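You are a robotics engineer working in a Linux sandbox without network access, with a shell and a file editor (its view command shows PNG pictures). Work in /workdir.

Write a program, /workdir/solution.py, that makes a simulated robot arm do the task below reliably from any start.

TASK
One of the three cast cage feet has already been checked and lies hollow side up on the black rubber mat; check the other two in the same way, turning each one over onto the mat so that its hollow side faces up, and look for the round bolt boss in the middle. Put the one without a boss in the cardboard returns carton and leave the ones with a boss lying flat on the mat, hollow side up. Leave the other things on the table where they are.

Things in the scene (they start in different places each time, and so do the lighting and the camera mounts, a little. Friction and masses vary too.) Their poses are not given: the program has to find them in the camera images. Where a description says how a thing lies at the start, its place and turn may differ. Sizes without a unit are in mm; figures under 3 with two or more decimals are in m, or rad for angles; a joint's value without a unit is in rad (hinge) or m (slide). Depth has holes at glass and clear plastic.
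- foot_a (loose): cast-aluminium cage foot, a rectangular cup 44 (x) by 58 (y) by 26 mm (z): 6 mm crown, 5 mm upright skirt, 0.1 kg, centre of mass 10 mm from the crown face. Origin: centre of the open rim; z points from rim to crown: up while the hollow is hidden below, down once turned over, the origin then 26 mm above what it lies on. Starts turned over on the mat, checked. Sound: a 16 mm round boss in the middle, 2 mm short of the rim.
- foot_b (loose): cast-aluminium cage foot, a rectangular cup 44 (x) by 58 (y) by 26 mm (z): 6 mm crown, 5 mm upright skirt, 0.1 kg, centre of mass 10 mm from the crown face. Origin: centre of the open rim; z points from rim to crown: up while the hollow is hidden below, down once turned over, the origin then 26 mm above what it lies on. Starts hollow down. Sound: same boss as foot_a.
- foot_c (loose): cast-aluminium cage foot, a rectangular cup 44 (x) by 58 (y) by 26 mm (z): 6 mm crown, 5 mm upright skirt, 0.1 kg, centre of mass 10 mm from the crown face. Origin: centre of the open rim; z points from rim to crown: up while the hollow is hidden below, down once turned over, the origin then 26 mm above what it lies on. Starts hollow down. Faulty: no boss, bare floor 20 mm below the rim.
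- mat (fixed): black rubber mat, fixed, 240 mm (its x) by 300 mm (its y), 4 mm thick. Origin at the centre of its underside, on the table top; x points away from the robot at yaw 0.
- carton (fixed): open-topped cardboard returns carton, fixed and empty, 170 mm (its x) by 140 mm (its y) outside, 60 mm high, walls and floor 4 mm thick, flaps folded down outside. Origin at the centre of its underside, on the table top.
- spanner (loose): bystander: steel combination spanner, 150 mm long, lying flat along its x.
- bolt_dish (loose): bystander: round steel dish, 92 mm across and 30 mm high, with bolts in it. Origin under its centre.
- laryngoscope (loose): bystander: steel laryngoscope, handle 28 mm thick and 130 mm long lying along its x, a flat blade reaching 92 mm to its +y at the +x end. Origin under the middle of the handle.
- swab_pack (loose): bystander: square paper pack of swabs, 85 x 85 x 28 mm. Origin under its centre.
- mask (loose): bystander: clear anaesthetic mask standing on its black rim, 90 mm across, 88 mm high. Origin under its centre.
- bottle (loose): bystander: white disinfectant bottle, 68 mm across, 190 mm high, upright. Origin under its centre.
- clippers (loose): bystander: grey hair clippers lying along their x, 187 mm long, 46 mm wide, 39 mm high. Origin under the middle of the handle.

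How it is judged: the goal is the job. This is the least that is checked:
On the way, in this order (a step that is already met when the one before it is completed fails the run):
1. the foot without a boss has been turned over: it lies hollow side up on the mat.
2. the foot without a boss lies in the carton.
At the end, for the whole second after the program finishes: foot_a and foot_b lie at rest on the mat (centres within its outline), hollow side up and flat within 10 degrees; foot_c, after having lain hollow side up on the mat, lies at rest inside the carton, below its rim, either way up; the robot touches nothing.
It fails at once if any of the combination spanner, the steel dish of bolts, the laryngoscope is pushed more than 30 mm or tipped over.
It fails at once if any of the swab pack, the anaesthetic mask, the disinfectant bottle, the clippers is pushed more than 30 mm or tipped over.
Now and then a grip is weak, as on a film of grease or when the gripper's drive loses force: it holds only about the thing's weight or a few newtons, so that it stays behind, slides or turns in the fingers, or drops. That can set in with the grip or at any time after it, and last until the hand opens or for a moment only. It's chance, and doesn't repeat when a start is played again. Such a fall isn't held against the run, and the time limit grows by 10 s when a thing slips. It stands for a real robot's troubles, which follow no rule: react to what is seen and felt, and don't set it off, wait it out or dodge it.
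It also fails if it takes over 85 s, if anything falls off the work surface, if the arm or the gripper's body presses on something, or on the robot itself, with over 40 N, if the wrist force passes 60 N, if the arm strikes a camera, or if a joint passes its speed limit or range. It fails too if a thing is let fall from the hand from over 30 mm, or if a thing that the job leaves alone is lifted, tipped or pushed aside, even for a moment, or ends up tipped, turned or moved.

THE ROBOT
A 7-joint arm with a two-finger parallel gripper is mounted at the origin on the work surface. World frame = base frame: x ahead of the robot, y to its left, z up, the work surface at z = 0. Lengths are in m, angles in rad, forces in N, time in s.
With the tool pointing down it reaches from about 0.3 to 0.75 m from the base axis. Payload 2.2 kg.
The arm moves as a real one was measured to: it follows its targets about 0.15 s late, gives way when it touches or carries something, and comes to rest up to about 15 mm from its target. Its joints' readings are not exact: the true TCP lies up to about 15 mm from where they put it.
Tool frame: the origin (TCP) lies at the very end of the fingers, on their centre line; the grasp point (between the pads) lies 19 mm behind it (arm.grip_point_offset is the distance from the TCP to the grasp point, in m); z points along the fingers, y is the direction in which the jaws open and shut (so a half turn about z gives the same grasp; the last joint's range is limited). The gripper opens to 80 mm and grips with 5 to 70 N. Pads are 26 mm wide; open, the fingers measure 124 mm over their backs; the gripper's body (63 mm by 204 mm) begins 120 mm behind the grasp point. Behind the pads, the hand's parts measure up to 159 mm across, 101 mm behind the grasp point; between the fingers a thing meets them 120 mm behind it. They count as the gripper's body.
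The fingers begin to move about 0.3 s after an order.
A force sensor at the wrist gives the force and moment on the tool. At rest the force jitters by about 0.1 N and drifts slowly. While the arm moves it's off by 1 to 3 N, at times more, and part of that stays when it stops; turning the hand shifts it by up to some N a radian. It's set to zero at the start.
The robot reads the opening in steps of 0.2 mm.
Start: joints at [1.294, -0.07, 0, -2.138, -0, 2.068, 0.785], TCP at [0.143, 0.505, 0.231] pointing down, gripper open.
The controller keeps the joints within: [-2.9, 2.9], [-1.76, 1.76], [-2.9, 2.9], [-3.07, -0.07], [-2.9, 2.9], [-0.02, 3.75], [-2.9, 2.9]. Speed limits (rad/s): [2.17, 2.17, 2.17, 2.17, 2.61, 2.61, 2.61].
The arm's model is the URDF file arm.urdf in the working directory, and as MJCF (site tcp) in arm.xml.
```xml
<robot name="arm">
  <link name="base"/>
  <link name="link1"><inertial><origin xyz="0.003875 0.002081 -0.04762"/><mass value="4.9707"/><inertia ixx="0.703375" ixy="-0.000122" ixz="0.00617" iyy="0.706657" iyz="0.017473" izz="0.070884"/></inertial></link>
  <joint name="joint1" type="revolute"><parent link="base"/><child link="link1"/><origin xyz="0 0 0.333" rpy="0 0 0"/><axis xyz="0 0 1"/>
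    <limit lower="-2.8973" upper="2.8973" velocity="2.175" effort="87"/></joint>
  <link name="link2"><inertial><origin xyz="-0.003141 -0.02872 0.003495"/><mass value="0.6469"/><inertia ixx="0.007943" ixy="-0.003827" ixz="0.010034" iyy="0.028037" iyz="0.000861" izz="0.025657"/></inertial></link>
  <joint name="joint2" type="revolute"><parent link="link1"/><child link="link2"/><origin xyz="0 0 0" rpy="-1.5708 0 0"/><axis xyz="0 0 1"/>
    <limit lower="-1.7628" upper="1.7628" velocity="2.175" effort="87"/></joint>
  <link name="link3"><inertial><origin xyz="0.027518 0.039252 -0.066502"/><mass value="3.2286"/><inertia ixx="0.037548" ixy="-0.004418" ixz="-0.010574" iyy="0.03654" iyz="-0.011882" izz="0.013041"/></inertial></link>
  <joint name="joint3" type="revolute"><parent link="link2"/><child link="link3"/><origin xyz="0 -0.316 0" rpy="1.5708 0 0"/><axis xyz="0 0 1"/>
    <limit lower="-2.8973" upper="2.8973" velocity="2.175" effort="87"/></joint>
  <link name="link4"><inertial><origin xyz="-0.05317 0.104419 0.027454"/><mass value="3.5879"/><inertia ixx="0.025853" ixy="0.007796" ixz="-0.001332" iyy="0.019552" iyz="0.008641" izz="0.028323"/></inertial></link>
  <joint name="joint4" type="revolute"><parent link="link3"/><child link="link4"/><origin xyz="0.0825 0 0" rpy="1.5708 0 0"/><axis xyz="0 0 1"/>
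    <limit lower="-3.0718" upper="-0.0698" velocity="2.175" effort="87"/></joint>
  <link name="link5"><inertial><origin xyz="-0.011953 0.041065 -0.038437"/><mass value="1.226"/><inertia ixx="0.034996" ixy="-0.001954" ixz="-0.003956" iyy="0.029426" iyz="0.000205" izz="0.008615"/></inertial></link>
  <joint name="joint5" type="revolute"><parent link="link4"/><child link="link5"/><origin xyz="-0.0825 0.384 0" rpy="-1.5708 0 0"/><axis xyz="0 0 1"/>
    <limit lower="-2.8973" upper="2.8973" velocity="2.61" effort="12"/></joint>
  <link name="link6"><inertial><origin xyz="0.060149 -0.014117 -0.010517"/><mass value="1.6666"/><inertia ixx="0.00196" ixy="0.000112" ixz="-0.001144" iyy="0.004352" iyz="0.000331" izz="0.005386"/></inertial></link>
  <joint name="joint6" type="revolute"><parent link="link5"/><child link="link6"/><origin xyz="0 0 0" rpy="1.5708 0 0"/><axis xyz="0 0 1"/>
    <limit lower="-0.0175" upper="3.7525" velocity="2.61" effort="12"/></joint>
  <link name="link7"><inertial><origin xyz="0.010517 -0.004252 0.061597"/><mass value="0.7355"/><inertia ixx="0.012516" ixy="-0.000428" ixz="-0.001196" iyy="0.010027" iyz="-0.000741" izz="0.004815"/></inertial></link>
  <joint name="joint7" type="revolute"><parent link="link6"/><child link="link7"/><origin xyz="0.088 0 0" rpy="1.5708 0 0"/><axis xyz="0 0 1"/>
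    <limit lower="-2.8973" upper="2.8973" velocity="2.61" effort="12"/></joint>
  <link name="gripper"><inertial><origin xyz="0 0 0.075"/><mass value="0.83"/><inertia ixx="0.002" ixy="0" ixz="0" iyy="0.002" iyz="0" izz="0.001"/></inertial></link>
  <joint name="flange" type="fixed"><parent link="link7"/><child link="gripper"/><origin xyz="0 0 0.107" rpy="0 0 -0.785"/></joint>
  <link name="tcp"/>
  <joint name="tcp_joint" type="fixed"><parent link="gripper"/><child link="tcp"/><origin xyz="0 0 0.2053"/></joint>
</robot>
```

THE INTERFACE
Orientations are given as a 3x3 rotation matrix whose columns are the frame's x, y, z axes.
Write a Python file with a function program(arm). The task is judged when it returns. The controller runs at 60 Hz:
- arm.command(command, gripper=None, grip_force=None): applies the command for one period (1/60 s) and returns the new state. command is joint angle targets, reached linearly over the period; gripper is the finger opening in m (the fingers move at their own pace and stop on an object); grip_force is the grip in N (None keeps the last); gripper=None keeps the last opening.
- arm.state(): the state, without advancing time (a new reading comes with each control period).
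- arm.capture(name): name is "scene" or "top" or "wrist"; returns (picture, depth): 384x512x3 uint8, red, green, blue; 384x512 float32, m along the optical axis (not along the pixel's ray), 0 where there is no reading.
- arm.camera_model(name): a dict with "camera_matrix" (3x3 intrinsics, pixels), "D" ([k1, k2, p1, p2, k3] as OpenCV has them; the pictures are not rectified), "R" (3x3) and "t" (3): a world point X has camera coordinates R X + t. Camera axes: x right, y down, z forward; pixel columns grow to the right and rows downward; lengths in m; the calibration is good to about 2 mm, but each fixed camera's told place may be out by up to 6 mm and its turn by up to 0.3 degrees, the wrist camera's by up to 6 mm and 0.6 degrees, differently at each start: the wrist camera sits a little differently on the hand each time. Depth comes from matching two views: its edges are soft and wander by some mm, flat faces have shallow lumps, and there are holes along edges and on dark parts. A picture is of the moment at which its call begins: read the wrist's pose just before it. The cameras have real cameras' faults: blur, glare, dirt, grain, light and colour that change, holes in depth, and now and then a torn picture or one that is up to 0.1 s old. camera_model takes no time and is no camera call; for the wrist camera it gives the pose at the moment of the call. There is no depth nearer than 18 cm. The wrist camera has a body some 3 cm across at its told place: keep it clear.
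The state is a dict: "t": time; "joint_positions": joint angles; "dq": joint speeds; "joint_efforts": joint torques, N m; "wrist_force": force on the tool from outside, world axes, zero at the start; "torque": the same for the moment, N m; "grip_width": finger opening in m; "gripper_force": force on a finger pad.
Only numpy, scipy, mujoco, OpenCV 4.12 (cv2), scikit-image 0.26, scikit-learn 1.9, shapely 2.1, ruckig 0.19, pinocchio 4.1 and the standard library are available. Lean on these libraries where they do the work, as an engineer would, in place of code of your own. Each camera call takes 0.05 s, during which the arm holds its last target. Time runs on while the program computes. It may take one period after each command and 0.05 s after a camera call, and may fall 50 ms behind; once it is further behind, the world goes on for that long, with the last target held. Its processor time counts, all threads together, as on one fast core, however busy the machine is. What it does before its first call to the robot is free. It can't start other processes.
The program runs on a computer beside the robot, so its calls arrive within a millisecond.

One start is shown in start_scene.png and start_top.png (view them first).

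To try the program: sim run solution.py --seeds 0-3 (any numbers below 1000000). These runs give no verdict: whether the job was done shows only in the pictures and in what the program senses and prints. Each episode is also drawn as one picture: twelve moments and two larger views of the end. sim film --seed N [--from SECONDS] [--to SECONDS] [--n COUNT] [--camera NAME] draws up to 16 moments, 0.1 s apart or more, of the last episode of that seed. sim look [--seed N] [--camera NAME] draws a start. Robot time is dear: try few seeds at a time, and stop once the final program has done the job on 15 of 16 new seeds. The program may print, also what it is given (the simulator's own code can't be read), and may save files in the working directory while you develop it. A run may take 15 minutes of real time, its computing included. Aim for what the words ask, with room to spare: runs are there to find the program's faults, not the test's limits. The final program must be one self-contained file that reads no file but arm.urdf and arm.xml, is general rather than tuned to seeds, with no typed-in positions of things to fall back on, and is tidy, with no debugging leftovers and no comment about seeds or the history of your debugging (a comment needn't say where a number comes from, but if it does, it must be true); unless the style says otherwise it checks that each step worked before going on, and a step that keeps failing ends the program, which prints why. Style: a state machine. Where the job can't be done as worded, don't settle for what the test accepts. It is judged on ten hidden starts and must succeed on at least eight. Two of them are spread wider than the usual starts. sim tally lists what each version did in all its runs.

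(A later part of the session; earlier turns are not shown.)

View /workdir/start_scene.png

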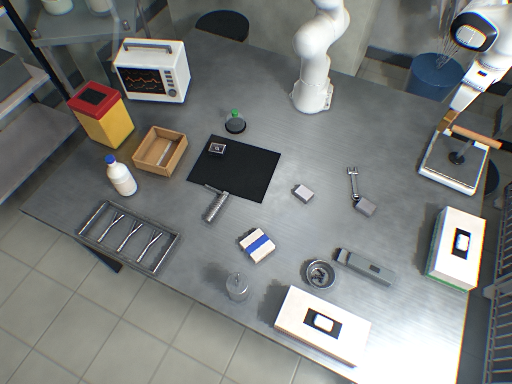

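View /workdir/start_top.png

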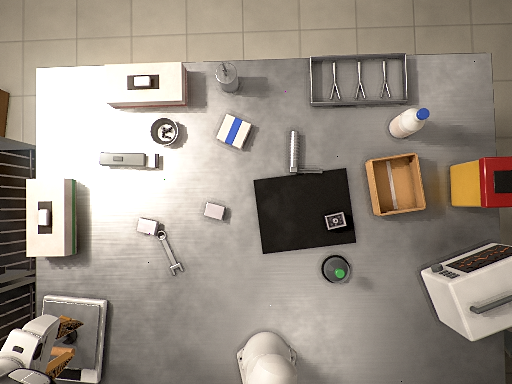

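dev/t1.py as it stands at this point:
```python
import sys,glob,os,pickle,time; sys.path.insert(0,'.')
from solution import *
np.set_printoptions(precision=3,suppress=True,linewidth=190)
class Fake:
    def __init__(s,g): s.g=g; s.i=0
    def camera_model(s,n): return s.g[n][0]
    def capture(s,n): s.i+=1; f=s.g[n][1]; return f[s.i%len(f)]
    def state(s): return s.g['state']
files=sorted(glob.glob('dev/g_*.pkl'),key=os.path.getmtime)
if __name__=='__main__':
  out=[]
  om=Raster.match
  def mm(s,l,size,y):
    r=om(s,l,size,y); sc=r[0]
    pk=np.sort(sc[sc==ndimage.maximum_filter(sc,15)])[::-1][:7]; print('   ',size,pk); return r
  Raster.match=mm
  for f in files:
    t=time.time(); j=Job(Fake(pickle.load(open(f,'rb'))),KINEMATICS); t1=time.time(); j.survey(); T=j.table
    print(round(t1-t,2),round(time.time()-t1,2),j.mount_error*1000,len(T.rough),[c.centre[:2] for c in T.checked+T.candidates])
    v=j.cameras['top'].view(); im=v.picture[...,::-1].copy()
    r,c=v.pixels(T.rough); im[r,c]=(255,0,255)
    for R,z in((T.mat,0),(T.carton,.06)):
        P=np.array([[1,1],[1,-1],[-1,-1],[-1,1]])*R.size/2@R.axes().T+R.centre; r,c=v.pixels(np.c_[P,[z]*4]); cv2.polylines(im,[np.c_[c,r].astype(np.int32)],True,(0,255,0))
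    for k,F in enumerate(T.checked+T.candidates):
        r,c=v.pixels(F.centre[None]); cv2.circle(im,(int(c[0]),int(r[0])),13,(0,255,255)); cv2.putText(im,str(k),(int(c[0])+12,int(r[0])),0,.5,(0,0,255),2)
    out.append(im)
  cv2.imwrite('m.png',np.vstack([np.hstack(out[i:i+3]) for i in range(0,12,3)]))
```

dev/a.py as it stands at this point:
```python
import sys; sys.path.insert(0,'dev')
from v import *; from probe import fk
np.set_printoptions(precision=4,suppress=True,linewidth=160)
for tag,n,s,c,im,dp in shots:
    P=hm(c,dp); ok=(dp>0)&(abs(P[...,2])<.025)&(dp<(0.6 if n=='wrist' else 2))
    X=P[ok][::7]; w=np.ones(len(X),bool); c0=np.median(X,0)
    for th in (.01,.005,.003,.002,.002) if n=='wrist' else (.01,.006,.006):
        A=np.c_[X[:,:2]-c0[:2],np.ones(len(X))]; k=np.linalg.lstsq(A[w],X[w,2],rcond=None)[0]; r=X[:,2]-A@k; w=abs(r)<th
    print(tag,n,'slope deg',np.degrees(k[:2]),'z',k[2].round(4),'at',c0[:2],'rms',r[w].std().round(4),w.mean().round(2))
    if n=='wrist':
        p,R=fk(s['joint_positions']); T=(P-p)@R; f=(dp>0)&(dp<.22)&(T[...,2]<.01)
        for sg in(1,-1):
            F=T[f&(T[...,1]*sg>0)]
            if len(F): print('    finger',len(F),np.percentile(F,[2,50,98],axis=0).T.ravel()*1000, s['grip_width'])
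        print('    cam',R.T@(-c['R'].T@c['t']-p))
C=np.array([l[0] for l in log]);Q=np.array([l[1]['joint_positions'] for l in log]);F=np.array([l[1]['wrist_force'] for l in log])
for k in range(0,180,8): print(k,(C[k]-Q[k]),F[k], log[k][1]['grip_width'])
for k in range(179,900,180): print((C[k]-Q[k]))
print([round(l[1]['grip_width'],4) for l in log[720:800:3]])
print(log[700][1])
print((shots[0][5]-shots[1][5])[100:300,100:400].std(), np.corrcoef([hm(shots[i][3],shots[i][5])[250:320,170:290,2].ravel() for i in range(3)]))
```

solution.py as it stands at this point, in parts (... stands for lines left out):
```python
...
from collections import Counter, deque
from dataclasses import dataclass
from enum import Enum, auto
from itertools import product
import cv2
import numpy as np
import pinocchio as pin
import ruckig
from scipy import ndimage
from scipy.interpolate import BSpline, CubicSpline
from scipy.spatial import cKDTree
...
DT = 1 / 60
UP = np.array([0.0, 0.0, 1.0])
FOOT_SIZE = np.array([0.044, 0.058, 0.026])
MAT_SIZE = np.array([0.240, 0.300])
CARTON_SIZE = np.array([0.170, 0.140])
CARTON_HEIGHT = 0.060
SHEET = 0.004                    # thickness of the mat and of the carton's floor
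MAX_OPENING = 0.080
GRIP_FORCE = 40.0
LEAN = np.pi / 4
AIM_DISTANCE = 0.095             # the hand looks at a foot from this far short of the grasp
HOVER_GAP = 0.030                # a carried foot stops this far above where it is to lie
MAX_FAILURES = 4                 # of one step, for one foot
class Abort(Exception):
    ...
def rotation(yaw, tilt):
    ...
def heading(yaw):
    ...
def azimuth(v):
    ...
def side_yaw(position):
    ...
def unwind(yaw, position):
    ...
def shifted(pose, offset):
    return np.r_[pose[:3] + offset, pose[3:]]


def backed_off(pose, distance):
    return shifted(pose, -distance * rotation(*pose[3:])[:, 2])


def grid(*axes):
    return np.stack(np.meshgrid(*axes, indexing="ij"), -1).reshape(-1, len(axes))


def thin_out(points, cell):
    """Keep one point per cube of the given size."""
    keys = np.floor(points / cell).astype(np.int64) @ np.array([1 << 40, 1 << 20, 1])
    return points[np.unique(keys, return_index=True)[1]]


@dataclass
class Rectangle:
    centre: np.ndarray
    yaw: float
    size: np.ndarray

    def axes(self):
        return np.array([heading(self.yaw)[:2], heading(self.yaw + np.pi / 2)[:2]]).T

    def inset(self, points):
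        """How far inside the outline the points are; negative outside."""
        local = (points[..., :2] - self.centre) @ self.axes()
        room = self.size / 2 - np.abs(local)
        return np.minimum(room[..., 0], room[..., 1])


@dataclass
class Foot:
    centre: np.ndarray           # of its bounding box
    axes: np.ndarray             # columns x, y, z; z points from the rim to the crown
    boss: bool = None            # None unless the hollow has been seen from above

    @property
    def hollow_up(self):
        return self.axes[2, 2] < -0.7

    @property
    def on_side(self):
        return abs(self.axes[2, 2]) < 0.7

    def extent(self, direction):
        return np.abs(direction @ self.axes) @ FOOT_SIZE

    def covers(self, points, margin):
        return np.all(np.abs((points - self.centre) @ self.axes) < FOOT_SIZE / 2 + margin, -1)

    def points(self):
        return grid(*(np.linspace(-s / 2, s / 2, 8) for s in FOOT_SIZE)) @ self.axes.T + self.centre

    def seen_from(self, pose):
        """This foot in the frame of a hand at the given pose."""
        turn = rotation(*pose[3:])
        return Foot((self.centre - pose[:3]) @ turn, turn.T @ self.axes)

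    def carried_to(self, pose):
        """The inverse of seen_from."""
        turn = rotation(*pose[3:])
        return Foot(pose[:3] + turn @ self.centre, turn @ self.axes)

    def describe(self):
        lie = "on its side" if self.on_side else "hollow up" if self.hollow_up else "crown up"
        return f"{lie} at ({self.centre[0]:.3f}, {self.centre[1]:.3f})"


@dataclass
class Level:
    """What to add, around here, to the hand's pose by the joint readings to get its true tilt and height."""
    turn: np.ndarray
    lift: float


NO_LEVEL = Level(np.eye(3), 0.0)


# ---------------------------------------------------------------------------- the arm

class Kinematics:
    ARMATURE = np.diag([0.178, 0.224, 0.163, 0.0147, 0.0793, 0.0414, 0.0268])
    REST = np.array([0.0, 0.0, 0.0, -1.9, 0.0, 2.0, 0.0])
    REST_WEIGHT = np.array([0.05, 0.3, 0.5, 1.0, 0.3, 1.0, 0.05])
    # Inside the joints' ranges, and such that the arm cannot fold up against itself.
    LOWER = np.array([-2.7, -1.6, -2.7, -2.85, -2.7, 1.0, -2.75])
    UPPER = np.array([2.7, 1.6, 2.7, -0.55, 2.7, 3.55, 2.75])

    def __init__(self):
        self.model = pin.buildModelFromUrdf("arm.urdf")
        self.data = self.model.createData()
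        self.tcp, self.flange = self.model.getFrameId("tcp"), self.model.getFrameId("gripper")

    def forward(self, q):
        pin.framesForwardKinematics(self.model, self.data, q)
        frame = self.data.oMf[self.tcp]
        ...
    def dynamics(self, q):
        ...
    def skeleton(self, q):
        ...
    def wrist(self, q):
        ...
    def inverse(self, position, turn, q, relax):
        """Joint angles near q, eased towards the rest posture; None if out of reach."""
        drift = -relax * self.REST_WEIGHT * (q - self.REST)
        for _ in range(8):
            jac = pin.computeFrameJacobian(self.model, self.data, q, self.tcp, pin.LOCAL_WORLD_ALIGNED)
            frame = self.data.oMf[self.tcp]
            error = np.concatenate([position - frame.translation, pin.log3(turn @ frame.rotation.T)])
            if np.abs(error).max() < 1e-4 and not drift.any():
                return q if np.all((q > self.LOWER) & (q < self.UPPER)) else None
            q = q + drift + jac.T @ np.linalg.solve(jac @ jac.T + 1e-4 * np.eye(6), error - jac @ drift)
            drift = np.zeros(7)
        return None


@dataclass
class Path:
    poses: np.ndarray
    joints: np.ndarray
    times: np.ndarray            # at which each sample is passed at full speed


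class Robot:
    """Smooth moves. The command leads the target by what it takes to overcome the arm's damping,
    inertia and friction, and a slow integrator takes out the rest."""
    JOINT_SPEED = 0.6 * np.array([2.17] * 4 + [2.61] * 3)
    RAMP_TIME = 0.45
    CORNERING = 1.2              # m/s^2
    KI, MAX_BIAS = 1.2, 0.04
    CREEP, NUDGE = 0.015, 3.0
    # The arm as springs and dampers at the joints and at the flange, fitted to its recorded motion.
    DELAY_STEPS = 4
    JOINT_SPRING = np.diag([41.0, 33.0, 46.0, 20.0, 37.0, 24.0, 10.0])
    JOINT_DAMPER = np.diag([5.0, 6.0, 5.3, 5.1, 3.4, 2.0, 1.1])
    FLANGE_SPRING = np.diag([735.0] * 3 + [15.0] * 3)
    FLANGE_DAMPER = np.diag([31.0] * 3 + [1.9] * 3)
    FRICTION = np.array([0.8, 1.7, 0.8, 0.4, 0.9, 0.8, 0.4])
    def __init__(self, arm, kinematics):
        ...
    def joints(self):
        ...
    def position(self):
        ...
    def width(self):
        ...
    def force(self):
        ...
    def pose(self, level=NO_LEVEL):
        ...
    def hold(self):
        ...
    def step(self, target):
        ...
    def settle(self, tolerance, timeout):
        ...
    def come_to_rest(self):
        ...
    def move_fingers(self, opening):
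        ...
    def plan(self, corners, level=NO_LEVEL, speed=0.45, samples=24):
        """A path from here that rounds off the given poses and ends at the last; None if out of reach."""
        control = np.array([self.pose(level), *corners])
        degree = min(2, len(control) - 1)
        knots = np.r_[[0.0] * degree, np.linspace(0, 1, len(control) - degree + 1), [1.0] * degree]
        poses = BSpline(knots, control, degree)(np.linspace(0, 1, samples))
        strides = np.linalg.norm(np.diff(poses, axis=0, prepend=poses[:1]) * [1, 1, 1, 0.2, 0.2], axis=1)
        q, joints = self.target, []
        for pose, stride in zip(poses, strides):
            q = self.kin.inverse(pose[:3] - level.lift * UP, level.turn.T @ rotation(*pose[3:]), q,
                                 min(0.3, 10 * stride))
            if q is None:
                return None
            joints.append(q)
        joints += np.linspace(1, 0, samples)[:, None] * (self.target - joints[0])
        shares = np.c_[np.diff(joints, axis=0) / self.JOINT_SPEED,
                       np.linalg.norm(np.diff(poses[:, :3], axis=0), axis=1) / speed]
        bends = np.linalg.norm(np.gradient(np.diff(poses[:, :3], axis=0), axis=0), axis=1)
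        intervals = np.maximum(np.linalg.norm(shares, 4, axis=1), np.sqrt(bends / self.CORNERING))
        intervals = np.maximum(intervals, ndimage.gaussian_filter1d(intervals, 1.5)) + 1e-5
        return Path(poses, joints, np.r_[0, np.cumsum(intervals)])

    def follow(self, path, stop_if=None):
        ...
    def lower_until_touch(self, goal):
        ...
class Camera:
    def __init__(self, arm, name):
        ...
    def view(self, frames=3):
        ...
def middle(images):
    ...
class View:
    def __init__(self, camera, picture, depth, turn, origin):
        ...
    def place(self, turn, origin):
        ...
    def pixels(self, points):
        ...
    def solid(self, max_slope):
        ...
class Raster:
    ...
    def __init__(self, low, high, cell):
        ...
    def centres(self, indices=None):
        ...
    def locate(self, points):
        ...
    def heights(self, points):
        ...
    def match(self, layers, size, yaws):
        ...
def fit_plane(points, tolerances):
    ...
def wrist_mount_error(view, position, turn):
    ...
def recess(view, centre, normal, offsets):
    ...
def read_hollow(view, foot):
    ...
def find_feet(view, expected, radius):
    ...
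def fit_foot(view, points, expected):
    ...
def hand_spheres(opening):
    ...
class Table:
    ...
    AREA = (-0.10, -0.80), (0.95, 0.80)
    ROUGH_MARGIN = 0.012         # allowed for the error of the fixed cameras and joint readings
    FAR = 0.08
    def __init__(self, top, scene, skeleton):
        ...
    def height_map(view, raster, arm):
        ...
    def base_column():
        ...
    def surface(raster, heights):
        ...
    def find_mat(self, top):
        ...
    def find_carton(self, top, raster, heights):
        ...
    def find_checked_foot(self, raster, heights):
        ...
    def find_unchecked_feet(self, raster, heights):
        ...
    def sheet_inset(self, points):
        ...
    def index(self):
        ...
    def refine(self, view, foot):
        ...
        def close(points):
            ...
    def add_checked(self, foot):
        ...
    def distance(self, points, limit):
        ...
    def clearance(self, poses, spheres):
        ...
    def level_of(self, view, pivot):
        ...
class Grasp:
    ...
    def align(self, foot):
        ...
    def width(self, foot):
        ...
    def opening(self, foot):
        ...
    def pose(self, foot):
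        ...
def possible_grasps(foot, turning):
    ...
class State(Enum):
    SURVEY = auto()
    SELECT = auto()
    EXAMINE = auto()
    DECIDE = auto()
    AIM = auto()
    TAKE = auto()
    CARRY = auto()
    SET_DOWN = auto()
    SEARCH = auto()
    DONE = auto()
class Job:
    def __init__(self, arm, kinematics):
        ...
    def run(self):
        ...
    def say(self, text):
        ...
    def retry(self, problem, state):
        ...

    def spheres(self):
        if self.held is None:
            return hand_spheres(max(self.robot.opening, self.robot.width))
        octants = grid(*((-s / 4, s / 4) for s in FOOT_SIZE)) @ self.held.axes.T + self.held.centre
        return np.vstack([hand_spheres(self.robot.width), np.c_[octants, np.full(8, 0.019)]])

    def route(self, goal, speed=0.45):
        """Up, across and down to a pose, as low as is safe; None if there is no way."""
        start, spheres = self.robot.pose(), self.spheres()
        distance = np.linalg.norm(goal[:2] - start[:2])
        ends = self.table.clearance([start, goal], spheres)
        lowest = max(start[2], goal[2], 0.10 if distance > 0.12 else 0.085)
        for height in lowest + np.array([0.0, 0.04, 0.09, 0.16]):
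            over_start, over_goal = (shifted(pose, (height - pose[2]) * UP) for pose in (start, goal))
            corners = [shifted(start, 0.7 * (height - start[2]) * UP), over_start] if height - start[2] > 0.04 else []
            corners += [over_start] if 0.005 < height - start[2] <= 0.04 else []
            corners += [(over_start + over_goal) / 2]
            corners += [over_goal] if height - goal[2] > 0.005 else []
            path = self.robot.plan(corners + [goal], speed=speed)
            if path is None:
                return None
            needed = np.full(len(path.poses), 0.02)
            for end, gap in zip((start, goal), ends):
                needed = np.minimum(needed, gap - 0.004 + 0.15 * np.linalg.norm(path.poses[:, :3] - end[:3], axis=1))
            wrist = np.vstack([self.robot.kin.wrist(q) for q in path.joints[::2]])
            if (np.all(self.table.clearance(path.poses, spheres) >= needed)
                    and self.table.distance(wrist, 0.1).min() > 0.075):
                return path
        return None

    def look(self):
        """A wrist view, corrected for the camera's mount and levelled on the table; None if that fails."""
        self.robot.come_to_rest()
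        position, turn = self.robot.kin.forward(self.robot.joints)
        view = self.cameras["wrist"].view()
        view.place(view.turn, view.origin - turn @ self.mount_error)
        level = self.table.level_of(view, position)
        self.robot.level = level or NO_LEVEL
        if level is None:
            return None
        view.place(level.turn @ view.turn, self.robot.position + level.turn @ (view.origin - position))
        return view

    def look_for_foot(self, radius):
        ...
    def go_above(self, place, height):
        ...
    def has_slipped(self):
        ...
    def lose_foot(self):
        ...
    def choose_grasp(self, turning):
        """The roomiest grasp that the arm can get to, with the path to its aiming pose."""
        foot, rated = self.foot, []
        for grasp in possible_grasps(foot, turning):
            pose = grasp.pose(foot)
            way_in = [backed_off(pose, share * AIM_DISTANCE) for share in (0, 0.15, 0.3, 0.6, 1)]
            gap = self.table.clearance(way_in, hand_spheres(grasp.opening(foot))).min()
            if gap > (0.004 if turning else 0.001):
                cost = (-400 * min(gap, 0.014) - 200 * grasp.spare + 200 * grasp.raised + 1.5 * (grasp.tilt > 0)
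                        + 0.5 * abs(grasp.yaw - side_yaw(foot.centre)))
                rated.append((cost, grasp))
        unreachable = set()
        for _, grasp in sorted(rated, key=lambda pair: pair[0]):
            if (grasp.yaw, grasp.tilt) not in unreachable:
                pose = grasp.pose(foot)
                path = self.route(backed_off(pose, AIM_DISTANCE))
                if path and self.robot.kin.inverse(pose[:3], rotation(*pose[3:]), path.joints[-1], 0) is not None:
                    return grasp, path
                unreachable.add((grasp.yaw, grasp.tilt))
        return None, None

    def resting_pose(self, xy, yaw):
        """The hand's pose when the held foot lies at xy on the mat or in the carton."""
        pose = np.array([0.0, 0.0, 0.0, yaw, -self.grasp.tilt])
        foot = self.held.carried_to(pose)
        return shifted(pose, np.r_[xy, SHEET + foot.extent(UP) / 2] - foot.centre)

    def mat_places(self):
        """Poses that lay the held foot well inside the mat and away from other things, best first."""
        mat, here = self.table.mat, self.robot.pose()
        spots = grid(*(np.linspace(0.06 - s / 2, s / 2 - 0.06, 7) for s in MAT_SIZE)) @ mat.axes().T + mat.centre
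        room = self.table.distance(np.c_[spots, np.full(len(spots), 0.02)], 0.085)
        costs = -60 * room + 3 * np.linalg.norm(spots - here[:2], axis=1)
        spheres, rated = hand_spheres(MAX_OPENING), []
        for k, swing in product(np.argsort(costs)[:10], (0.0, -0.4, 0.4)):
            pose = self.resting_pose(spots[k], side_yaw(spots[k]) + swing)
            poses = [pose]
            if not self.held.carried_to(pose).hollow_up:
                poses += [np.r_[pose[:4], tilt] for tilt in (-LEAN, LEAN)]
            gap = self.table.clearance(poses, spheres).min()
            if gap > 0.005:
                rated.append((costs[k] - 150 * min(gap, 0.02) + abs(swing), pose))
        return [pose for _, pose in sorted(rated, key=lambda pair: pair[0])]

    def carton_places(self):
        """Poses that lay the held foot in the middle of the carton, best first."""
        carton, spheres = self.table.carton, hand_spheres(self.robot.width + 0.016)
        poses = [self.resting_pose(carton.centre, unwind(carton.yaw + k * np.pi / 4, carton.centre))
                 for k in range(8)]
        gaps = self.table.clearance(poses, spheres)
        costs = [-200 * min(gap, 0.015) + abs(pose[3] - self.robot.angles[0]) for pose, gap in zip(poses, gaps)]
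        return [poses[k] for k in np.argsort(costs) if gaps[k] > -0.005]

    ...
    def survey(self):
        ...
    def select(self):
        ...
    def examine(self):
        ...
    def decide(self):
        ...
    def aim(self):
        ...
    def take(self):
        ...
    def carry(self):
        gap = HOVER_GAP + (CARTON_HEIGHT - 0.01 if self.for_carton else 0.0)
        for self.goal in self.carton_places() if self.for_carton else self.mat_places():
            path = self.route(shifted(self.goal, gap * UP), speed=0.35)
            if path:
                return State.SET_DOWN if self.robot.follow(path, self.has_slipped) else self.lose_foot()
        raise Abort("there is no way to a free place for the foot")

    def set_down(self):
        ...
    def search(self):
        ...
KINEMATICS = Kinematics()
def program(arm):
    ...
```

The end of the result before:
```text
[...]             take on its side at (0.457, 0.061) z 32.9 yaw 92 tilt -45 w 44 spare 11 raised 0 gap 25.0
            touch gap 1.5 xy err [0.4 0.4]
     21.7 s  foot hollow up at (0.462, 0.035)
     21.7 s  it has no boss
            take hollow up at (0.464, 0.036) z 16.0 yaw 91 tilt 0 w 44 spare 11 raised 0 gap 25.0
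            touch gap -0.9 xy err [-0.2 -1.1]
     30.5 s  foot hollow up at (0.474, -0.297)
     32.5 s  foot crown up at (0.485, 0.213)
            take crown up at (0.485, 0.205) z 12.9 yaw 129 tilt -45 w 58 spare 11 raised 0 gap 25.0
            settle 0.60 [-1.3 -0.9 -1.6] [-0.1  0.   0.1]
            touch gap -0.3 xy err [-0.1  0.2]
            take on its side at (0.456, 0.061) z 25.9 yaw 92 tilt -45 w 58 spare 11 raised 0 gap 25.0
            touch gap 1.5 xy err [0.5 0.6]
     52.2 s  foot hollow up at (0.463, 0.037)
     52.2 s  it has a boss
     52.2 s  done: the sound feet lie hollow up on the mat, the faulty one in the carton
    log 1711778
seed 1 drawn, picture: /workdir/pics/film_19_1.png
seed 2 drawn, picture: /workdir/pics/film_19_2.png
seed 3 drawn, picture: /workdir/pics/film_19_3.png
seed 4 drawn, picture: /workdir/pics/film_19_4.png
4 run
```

```bash
cd /workdir; cat > dev/t3.py <<'E'
import sys,copy; sys.path[:0]=['.','dev']
from t1 import *
import solution as S
rng=np.random.default_rng(int(sys.argv[1]))
def jump(self,path,stop_if=None):
    self.target=path.joints[-1]; self.angles=path.poses[-1,3:].copy(); self.state=dict(self.state,joint_positions=self.target); self.T+=path.times[-1]+.45; return True
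Robot.follow=jump
def teleport(r,pose):
    p=r.plan([(r.pose()+pose)/2,pose],samples=10)
    if p is None: return False
    r.follow(p); return True
res=Counter()
for fi,f in enumerate(files):
    j0=Job(Fake(pickle.load(open(f,'rb'))),KINEMATICS); j0.survey(); T0=j0.table
    for c in T0.candidates[:2]: T0.rough=T0.rough[np.hypot(*(T0.rough-c.centre)[:,:2].T)>.05]
    T0.index()
    for k in range(14):
        j=copy.copy(j0); j.robot=r=copy.copy(j0.robot); r.T=0; j.table=T=copy.copy(T0); T.checked=list(T0.checked); j.failures=Counter(); j.say=lambda t:None
        while 1:
            xy=rng.uniform([.3,-.2],[.7,.55]); 
            if T.distance(np.r_[xy,.02][None],.1)[0]>.033 and T.carton.inset(xy)<-.04: break
        att=[0,0,0,1,2,3][rng.integers(6)]
        ax=pin.rpy.rpyToMatrix(0,0,rng.uniform(0,6.28))@[np.eye(3),pin.rpy.rpyToMatrix(np.pi/2,0,0),pin.rpy.rpyToMatrix(0,np.pi/2,0),pin.rpy.rpyToMatrix(np.pi,0,0)][att]
        j.foot=Foot(np.r_[xy,0],ax); j.foot.centre[2]=j.foot.extent(UP)/2+SHEET*(T.mat.inset(xy)>0); j.faulty=False; j.verdicts=[]
        if k%2:
            sp=[p for p in grid(np.linspace(-.06,.06,3),np.linspace(-.09,.09,4))@T.mat.axes().T+T.mat.centre if np.linalg.norm(p-xy)>.09 and np.linalg.norm(p-T.checked[0].centre[:2])>.11]
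            if sp: T.add_checked(Foot(np.r_[sp[rng.integers(len(sp))],.017],np.diag([-1.,1,-1])))
        tr=[]; out='loop'
        try:
          for step in range(7):
            if not j.go_above(j.foot.centre,.125): out='noabove'+('C' if j.faulty else ''); break
            j.foot.boss=False; st=j.decide()
            if st is State.SELECT: out='ok'; break
            if st is not State.AIM: out='nograsp'; break
            r.opening=j.grasp.opening(j.foot); r.follow(j.way); p=j.grasp.pose(j.foot); tr.append(int(np.degrees(j.grasp.tilt)))
            if not teleport(r,p): out='reach'; break
            j.held=j.foot.seen_from(p); r.state=dict(r.state,grip_width=j.grasp.width(j.foot)); j.carry()
            if not teleport(r,shifted(j.goal,-.01*UP)): out='reach2'; break
            j.foot=j.held.carried_to(j.goal); j.held=None; r.opening=min(.08,r.width+.02)
        except Abort as e: out=str(e)+str(j.for_carton)
        res[out,tuple(tr) if att==0 else att]+=1
        if out!='ok': print(fi,xy,att,out,tr,j.foot.describe(),np.degrees(azimuth(ax[:,0])-azimuth(xy)).round())
for k in sorted(res,key=str): print(k,res[k])
E
OMP_NUM_THREADS=1 python dev/t3.py 0
```

View /workdir/pics/film_19_3.png

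```text
0 [0.321 0.103] 2 nograsp [] on its side at (0.321, 0.103) 54.0
3 [0.335 0.096] 3 nograsp [] hollow up at (0.335, 0.096) 154.0
5 [ 0.329 -0.015] 0 loop [-45, 0, 0, 0, 0, 0, 0] on its side at (0.623, -0.135) 144.0
6 [ 0.338 -0.196] 3 there is no way to a free place for the footFalse [0] hollow up at (0.338, -0.196) 27.0
7 [0.448 0.232] 1 there is no way to a free place for the footFalse [-45] on its side at (0.448, 0.232) -50.0
7 [ 0.319 -0.051] 3 nograsp [] hollow up at (0.319, -0.051) -122.0
9 [0.373 0.116] 1 noabove [45] hollow up at (0.644, -0.130) 26.0
10 [ 0.33  -0.193] 0 there is no way to a free place for the footFalse [45] crown up at (0.330, -0.193) 174.0
('loop', (-45, 0, 0, 0, 0, 0, 0)) 1
('noabove', 1) 1
('nograsp', 2) 1
('nograsp', 3) 2
('ok', (-45, -45, 0)) 69
('ok', (45, 45, 0)) 6
('ok', 1) 18
('ok', 2) 37
('ok', 3) 30
('there is no way to a free place for the footFalse', (45,)) 1
('there is no way to a free place for the footFalse', 1) 1
('there is no way to a free place for the footFalse', 3) 1
```

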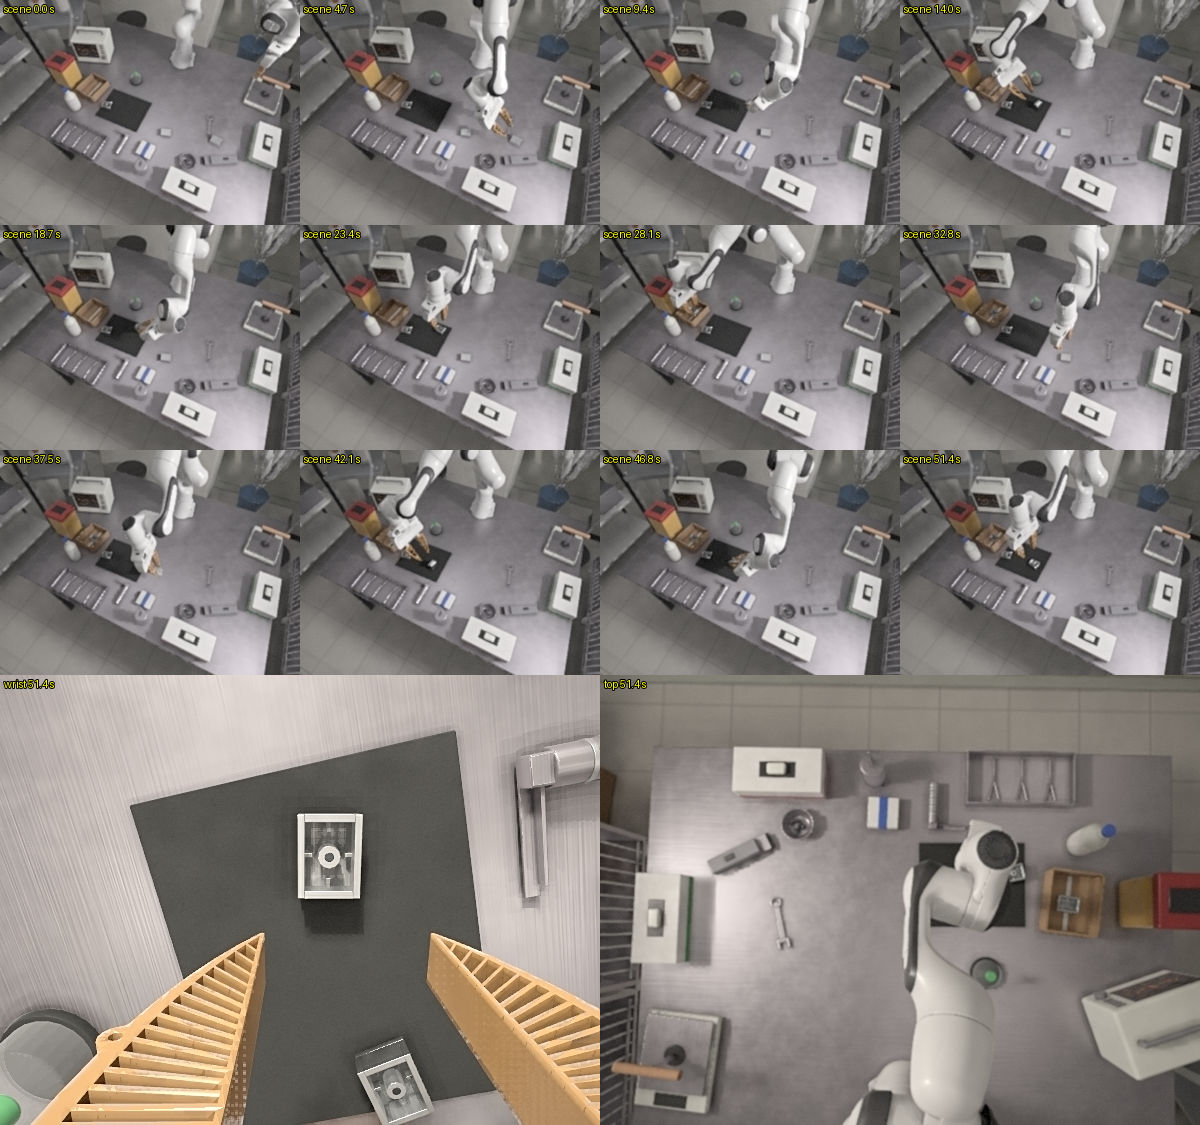

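```bash
cd /workdir; cat > dev/dbg3.py <<'E'
s=open('dev/t3.py').read()
s=s.replace("res=Counter()","""res=Counter(); why=[]
_inv=Kinematics.inverse
def inv(k,p,R,q,rel):
    r=_inv(k,p,R,q,rel)
    if r is None: why.append('ik %s q %s'%(p.round(2),q.round(2)))
    return r
Kinematics.inverse=inv
_ro=Job.route
def ro(j,g,**k):
    n=len(why); r=_ro(j,g,**k)
    if r is None: why.append('   route from %s to %s %s ends %s'%(j.robot.pose().round(2),g.round(2),'IK' if len(why)>n else 'CLEAR',j.table.clearance([j.robot.pose(),g],j.spheres())))
    return r
Job.route=ro
""").replace("tr=[]; out='loop'","tr=[]; out='loop'; why.clear()").replace(".round())\n",".round(),'\\n    '+'\\n    '.join(why[-4:]))\n")
exec(s)
E
OMP_NUM_THREADS=1 python dev/dbg3.py 0
```

```text
Traceback (most recent call last):
  File "/workdir/dev/dbg3.py", line 16, in <module>
    exec(s)
    ~~~~^^^
  File "<string>", line 44
    ; j.say=lambda t:None
    ^
SyntaxError: invalid syntax
```

```bash
cd /workdir; sed -i 's/s.replace("res=Counter()","""res=Counter()/s.replace("\\nres=Counter()","""\\nres=Counter()/' dev/dbg3.py; OMP_NUM_THREADS=1 python dev/dbg3.py 0
```

```text
0 [0.321 0.103] 2 nograsp [] on its side at (0.321, 0.103) 54.0 
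    ik [0.33 0.07 0.13] q [ 0.55 -0.53 -0.37 -2.85 -0.26  2.33 -0.59]
       route from [0.33 0.07 0.13 1.88 0.  ] to [0.32 0.1  0.11 1.25 0.  ] IK ends [0.025 0.025]
    ik [0.33 0.07 0.13] q [ 0.5  -0.52 -0.33 -2.85 -0.22  2.34 -0.41]
       route from [0.33 0.07 0.13 1.88 0.  ] to [ 0.32  0.1   0.11 -1.89  0.  ] IK ends [0.025 0.025]
3 [0.335 0.096] 3 nograsp [] hollow up at (0.335, 0.096) 154.0 
    ik [0.34 0.1  0.01] q [ 0.64 -0.44 -0.41 -2.84 -0.26  2.42 -1.71]
    ik [0.34 0.1  0.1 ] q [ 0.14 -0.42  0.15 -2.85  0.09  2.43  1.17]
       route from [0.35 0.06 0.13 1.85 0.  ] to [ 0.34  0.1   0.1  -0.18  0.  ] IK ends [0.025 0.025]
    ik [0.34 0.1  0.01] q [-0.04 -0.43  0.36 -2.85  0.22  2.43  2.65]
5 [ 0.329 -0.015] 0 loop [-45, 0, 0, 0, 0, 0, 0] on its side at (0.623, -0.135) 144.0 
    ik [ 0.64 -0.2   0.09] q [-0.64  1.24  0.22 -0.55  0.38  1.26 -1.47]
       route from [ 0.63 -0.17  0.12  1.76  0.  ] to [ 0.64 -0.2   0.09  1.76 -0.79] IK ends [0.025 0.025]
    ik [ 0.64 -0.2   0.09] q [-0.64  1.24  0.22 -0.55  0.38  1.26 -1.47]
       route from [ 0.63 -0.17  0.12  1.76  0.  ] to [ 0.64 -0.2   0.09  1.76 -0.79] IK ends [0.025 0.025]
6 [ 0.338 -0.196] 3 there is no way to a free place for the footFalse [0] hollow up at (0.338, -0.196) 27.0 
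       route from [ 0.34 -0.2   0.01  1.51  0.  ] to [ 0.58  0.07  0.04  1.29 -0.  ] CLEAR ends [0.018 0.025]
       route from [ 0.34 -0.2   0.01  1.51  0.  ] to [ 0.58  0.07  0.04  2.09 -0.  ] CLEAR ends [0.018 0.025]
       route from [ 0.34 -0.2   0.01  1.51  0.  ] to [ 0.56  0.1   0.04  1.35 -0.  ] CLEAR ends [0.018 0.025]
       route from [ 0.34 -0.2   0.01  1.51  0.  ] to [ 0.56  0.1   0.04  2.15 -0.  ] CLEAR ends [0.018 0.025]
7 [0.448 0.232] 1 there is no way to a free place for the footFalse [-45] on its side at (0.448, 0.232) -50.0 
    ik [0.45 0.23 0.08] q [ 0.71  0.7  -0.03 -1.51 -0.32  1.5  -2.75]
       route from [ 0.45  0.23  0.02  4.31 -0.79] to [ 0.57 -0.07  0.05  1.06  0.79] IK ends [0.025 0.025]
    ik [0.45 0.23 0.08] q [ 0.71  0.7  -0.03 -1.51 -0.32  1.5  -2.75]
       route from [ 0.45  0.23  0.02  4.31 -0.79] to [ 0.57 -0.07  0.05  1.86  0.79] IK ends [0.025 0.025]
7 [ 0.319 -0.051] 3 nograsp [] hollow up at (0.319, -0.051) -122.0 
    ik [ 0.33 -0.06  0.13] q [-0.05 -0.5  -0.16 -2.85 -0.11  2.35 -0.14]
       route from [ 0.35 -0.08  0.13  2.46  0.  ] to [ 0.32 -0.05  0.1  -0.72  0.  ] IK ends [0.025 0.025]
    ik [ 0.33 -0.06  0.13] q [-0.11 -0.49 -0.09 -2.84 -0.06  2.36  0.33]
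       route from [ 0.35 -0.08  0.13  2.46  0.  ] to [ 0.32 -0.05  0.1  -2.29  0.  ] IK ends [0.025 0.025]
9 [0.373 0.116] 1 noabove [45] hollow up at (0.644, -0.130) 26.0 
    ik [ 0.64 -0.13  0.29] q [-0.58  0.9   0.21 -0.77  0.49  1.21 -1.32]
       route from [ 0.64 -0.13  0.01  1.77 -0.79] to [ 0.6  -0.12  0.2  -0.2   0.  ] IK ends [0.024 0.025]
    ik [ 0.65 -0.13  0.29] q [-0.57  0.98  0.27 -0.57  0.43  1.12 -1.27]
       route from [ 0.64 -0.13  0.01  1.77 -0.79] to [ 0.67 -0.16  0.2   2.42  0.  ] IK ends [0.024 0.025]
10 [ 0.33  -0.193] 0 there is no way to a free place for the footFalse [45] crown up at (0.330, -0.193) 174.0 
       route from [ 0.33 -0.2   0.02  0.95  0.79] to [ 0.46 -0.03  0.06  1.51 -0.79] CLEAR ends [0.001 0.025]
       route from [ 0.33 -0.2   0.02  0.95  0.79] to [ 0.46 -0.06  0.06  1.45 -0.79] CLEAR ends [0.001 0.025]
       route from [ 0.33 -0.2   0.02  0.95  0.79] to [ 0.45 -0.09  0.06  1.38 -0.79] CLEAR ends [0.001 0.025]
       route from [ 0.33 -0.2   0.02  0.95  0.79] to [ 0.45 -0.09  0.06  0.98 -0.79] CLEAR ends [0.001 0.025]
('loop', (-45, 0, 0, 0, 0, 0, 0)) 1
('noabove', 1) 1
('nograsp', 2) 1
('nograsp', 3) 2
('ok', (-45, -45, 0)) 69
('ok', (45, 45, 0)) 6
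('ok', 1) 18
('ok', 2) 37
('ok', 3) 30
('there is no way to a free place for the footFalse', (45,)) 1
('there is no way to a free place for the footFalse', 1) 1
('there is no way to a free place for the footFalse', 3) 1
```

```bash
cd /workdir; python - <<'E'
s=open('solution.py').read()
def rep(a,b):
    global s
    assert s.count(a)==1,a
    s=s.replace(a,b)
rep("[-2.7, -1.6, -2.7, -2.85, -2.7, 1.0, -2.75]","[-2.75, -1.65, -2.75, -3.0, -2.75, 0.9, -2.82]")
rep("[2.7, 1.6, 2.7, -0.55, 2.7, 3.55, 2.75]","[2.75, 1.65, 2.75, -0.45, 2.75, 3.6, 2.82]")
rep('''            drift = np.zeros(7)
        return None
''','''            drift = np.zeros(7)
        return None

    def track(self, poses, q, level=NO_LEVEL):
        """Joint angles along a row of closely spaced poses, starting near q; None if out of reach."""
        strides = np.linalg.norm(np.diff(poses, axis=0, prepend=poses[:1]) * [1, 1, 1, 0.2, 0.2], axis=1)
        joints = []
        for pose, stride in zip(poses, strides):
            q = self.inverse(pose[:3] - level.lift * UP, level.turn.T @ rotation(*pose[3:]), q,
                             min(0.3, 10 * stride))
            if q is None:
                return None
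            joints.append(q)
        return np.array(joints)

    def can_go_on(self, path, poses):
        """Whether the arm can go on through the poses after a path, with room left in its joints."""
        stops = [path.poses[-1], *poses]
        joints = self.track(np.vstack([np.linspace(a, b, 6) for a, b in zip(stops, stops[1:])]), path.joints[-1])
        return joints is not None and np.all(np.minimum(joints - self.LOWER, self.UPPER - joints) > self.ROOM)
''')
rep('''
    def __init__(self):
        self.model''','''    ROOM = np.array([0.1, 0.1, 0.1, 0.05, 0.1, 0.1, 0.15])

    def __init__(self):
        self.model''')
a=s.index("        strides = np.linalg.norm(np.diff(poses, axis=0, prepend=poses[:1]) * [1, 1, 1, 0.2, 0.2], axis=1)\n        q, joints"); b=s.index("        joints += np.linspace(1, 0")
s=s[:a]+'''        joints = self.kin.track(poses, self.target, level)
        if joints is None:
            return None
'''+s[b:]
rep("if path and self.robot.kin.inverse(pose[:3], rotation(*pose[3:]), path.joints[-1], 0) is not None:","if path and self.robot.kin.can_go_on(path, [pose, shifted(pose, 0.09 * UP)]):")
a=s.index("    def route(self"); b=s.index("    def look(self)")
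s=s[:a]+'''    def route(self, goal, speed=0.45):
        """Up, across and down to a pose, as low as is safe; None if there is no way."""
        start, spheres = self.robot.pose(), self.spheres()
        ends = self.table.clearance([start, goal], spheres)
        lowest = max(start[2], goal[2], 0.10 if np.linalg.norm(goal[:2] - start[:2]) > 0.12 else 0.085)
        tight = []
        for height in lowest + np.array([0.0, 0.04, 0.09, 0.16]):
            rise, fall = climb(start, height), climb(goal, height)[::-1]
            halfway = np.r_[(start[:2] + goal[:2]) / 2, height, (start[3:] + goal[3:]) / 2]
            path = self.robot.plan([*rise, halfway, *fall, goal], speed=speed)
            if path is None:
                break
            wrist = np.vstack([self.robot.kin.wrist(q) for q in path.joints[::2]])
            if self.table.distance(wrist, 0.1).min() < 0.075:
                continue
            gaps = self.table.clearance(path.poses, spheres)
            wanted = np.full(len(gaps), 0.02)
            for end, gap in zip((start, goal), ends):
                wanted = np.minimum(wanted, gap - 0.004 + 0.15 * np.linalg.norm(path.poses[:, :3] - end[:3], axis=1))
            if np.all(gaps >= wanted):
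                return path
            if gaps.min() >= min(*ends, 0.008) - 0.003:
                tight.append((np.maximum(wanted - gaps, 0).sum(), path))
        return best_first(tight)[0] if tight else None

'''+s[b:]
rep('''def grid(*axes):''','''def climb(pose, height):
    """Corners of a path that rises straight from a pose to the given height."""
    rise = height - pose[2]
    shares = (0.7, 1.0) if rise > 0.04 else (1.0,) if rise > 0.005 else ()
    return [shifted(pose, share * rise * UP) for share in shares]


def best_first(rated):
    """The options of a list of (cost, option), cheapest first."""
    return [option for _, option in sorted(rated, key=lambda pair: pair[0])]


def grid(*axes):''')
rep("for _, grasp in sorted(rated, key=lambda pair: pair[0]):","for grasp in best_first(rated):")
rep("return [pose for _, pose in sorted(rated, key=lambda pair: pair[0])]","return best_first(rated)")
rep('''            poses = [pose]
            if not self.held.carried_to(pose).hollow_up:
                poses += [np.r_[pose[:4], tilt] for tilt in (-LEAN, LEAN)]
            gap = self.table.clearance(poses, spheres).min()
''','''            gap = self.table.clearance([pose, *self.poses_after(pose)], spheres).min()
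''')
rep('''    def mat_places(self):''','''    def poses_after(self, pose):
        """Poses the hand will need after it has laid the held foot down from the given one."""
        lifted = shifted(pose, 0.09 * UP)
        if self.for_carton or self.held.carried_to(pose).hollow_up:
            return [lifted]
        leaning = [np.r_[pose[:4], tilt] for tilt in (-LEAN, LEAN)]
        return [lifted] + [backed_off(lean, back) for lean in leaning for back in (AIM_DISTANCE, 0.0)]

    def mat_places(self):''')
rep('''            if path:
                return State.SET_DOWN if''','''            if path and self.robot.kin.can_go_on(path, [self.goal, *self.poses_after(self.goal)]):
                return State.SET_DOWN if''')
rep("np.argsort(costs)[:10]","np.argsort(costs)[:14]")
rep('''        costs = [-200 * min(gap, 0.015) + abs(pose[3] - self.robot.angles[0]) for pose, gap in zip(poses, gaps)]
        return [poses[k] for k in np.argsort(costs) if gaps[k] > -0.005]
''','''        return best_first([(-200 * min(gap, 0.015) + abs(pose[3] - self.robot.angles[0]), pose)
                           for pose, gap in zip(poses, gaps) if gap > -0.005])
''')
open('solution.py','w').write(s)
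E
sed -i "s/j.held=j.foot.seen_from(p);/j.held=j.foot.seen_from(p); t0=time.time();/; s/; j.carry()/; j.carry(); TT.append(time.time()-t0); CG.append(T.clearance([j.goal],hand_spheres(r.width+.02))[0]) if j.for_carton else 0/; s/^res=Counter()/res=Counter(); TT=[];CG=[]/" dev/t3.py; echo "print('carry plan s',np.mean(TT),max(TT),'carton gap',np.percentile(CG,[0,10,50]))" >> dev/t3.py
for k in 0 1 2; do OMP_NUM_THREADS=1 python dev/dbg3.py $k > dev/o$k & done; wait; cat dev/o?
```

```text
Traceback (most recent call last):
  File "/workdir/dev/dbg3.py", line 16, in <module>
    exec(s)
    ~~~~^^^
  File "<string>", line 25
    ; TT=[];CG=[]
    ^
SyntaxError: invalid syntax
Traceback (most recent call last):
Traceback (most recent call last):
  File "/workdir/dev/dbg3.py", line 16, in <module>
    exec(s)
    ~~~~^^^
  File "<string>", line 25
    ; TT=[];CG=[]
    ^
SyntaxError: invalid syntax
  File "/workdir/dev/dbg3.py", line 16, in <module>
    exec(s)
    ~~~~^^^
  File "<string>", line 25
    ; TT=[];CG=[]
    ^
SyntaxError: invalid syntax
```

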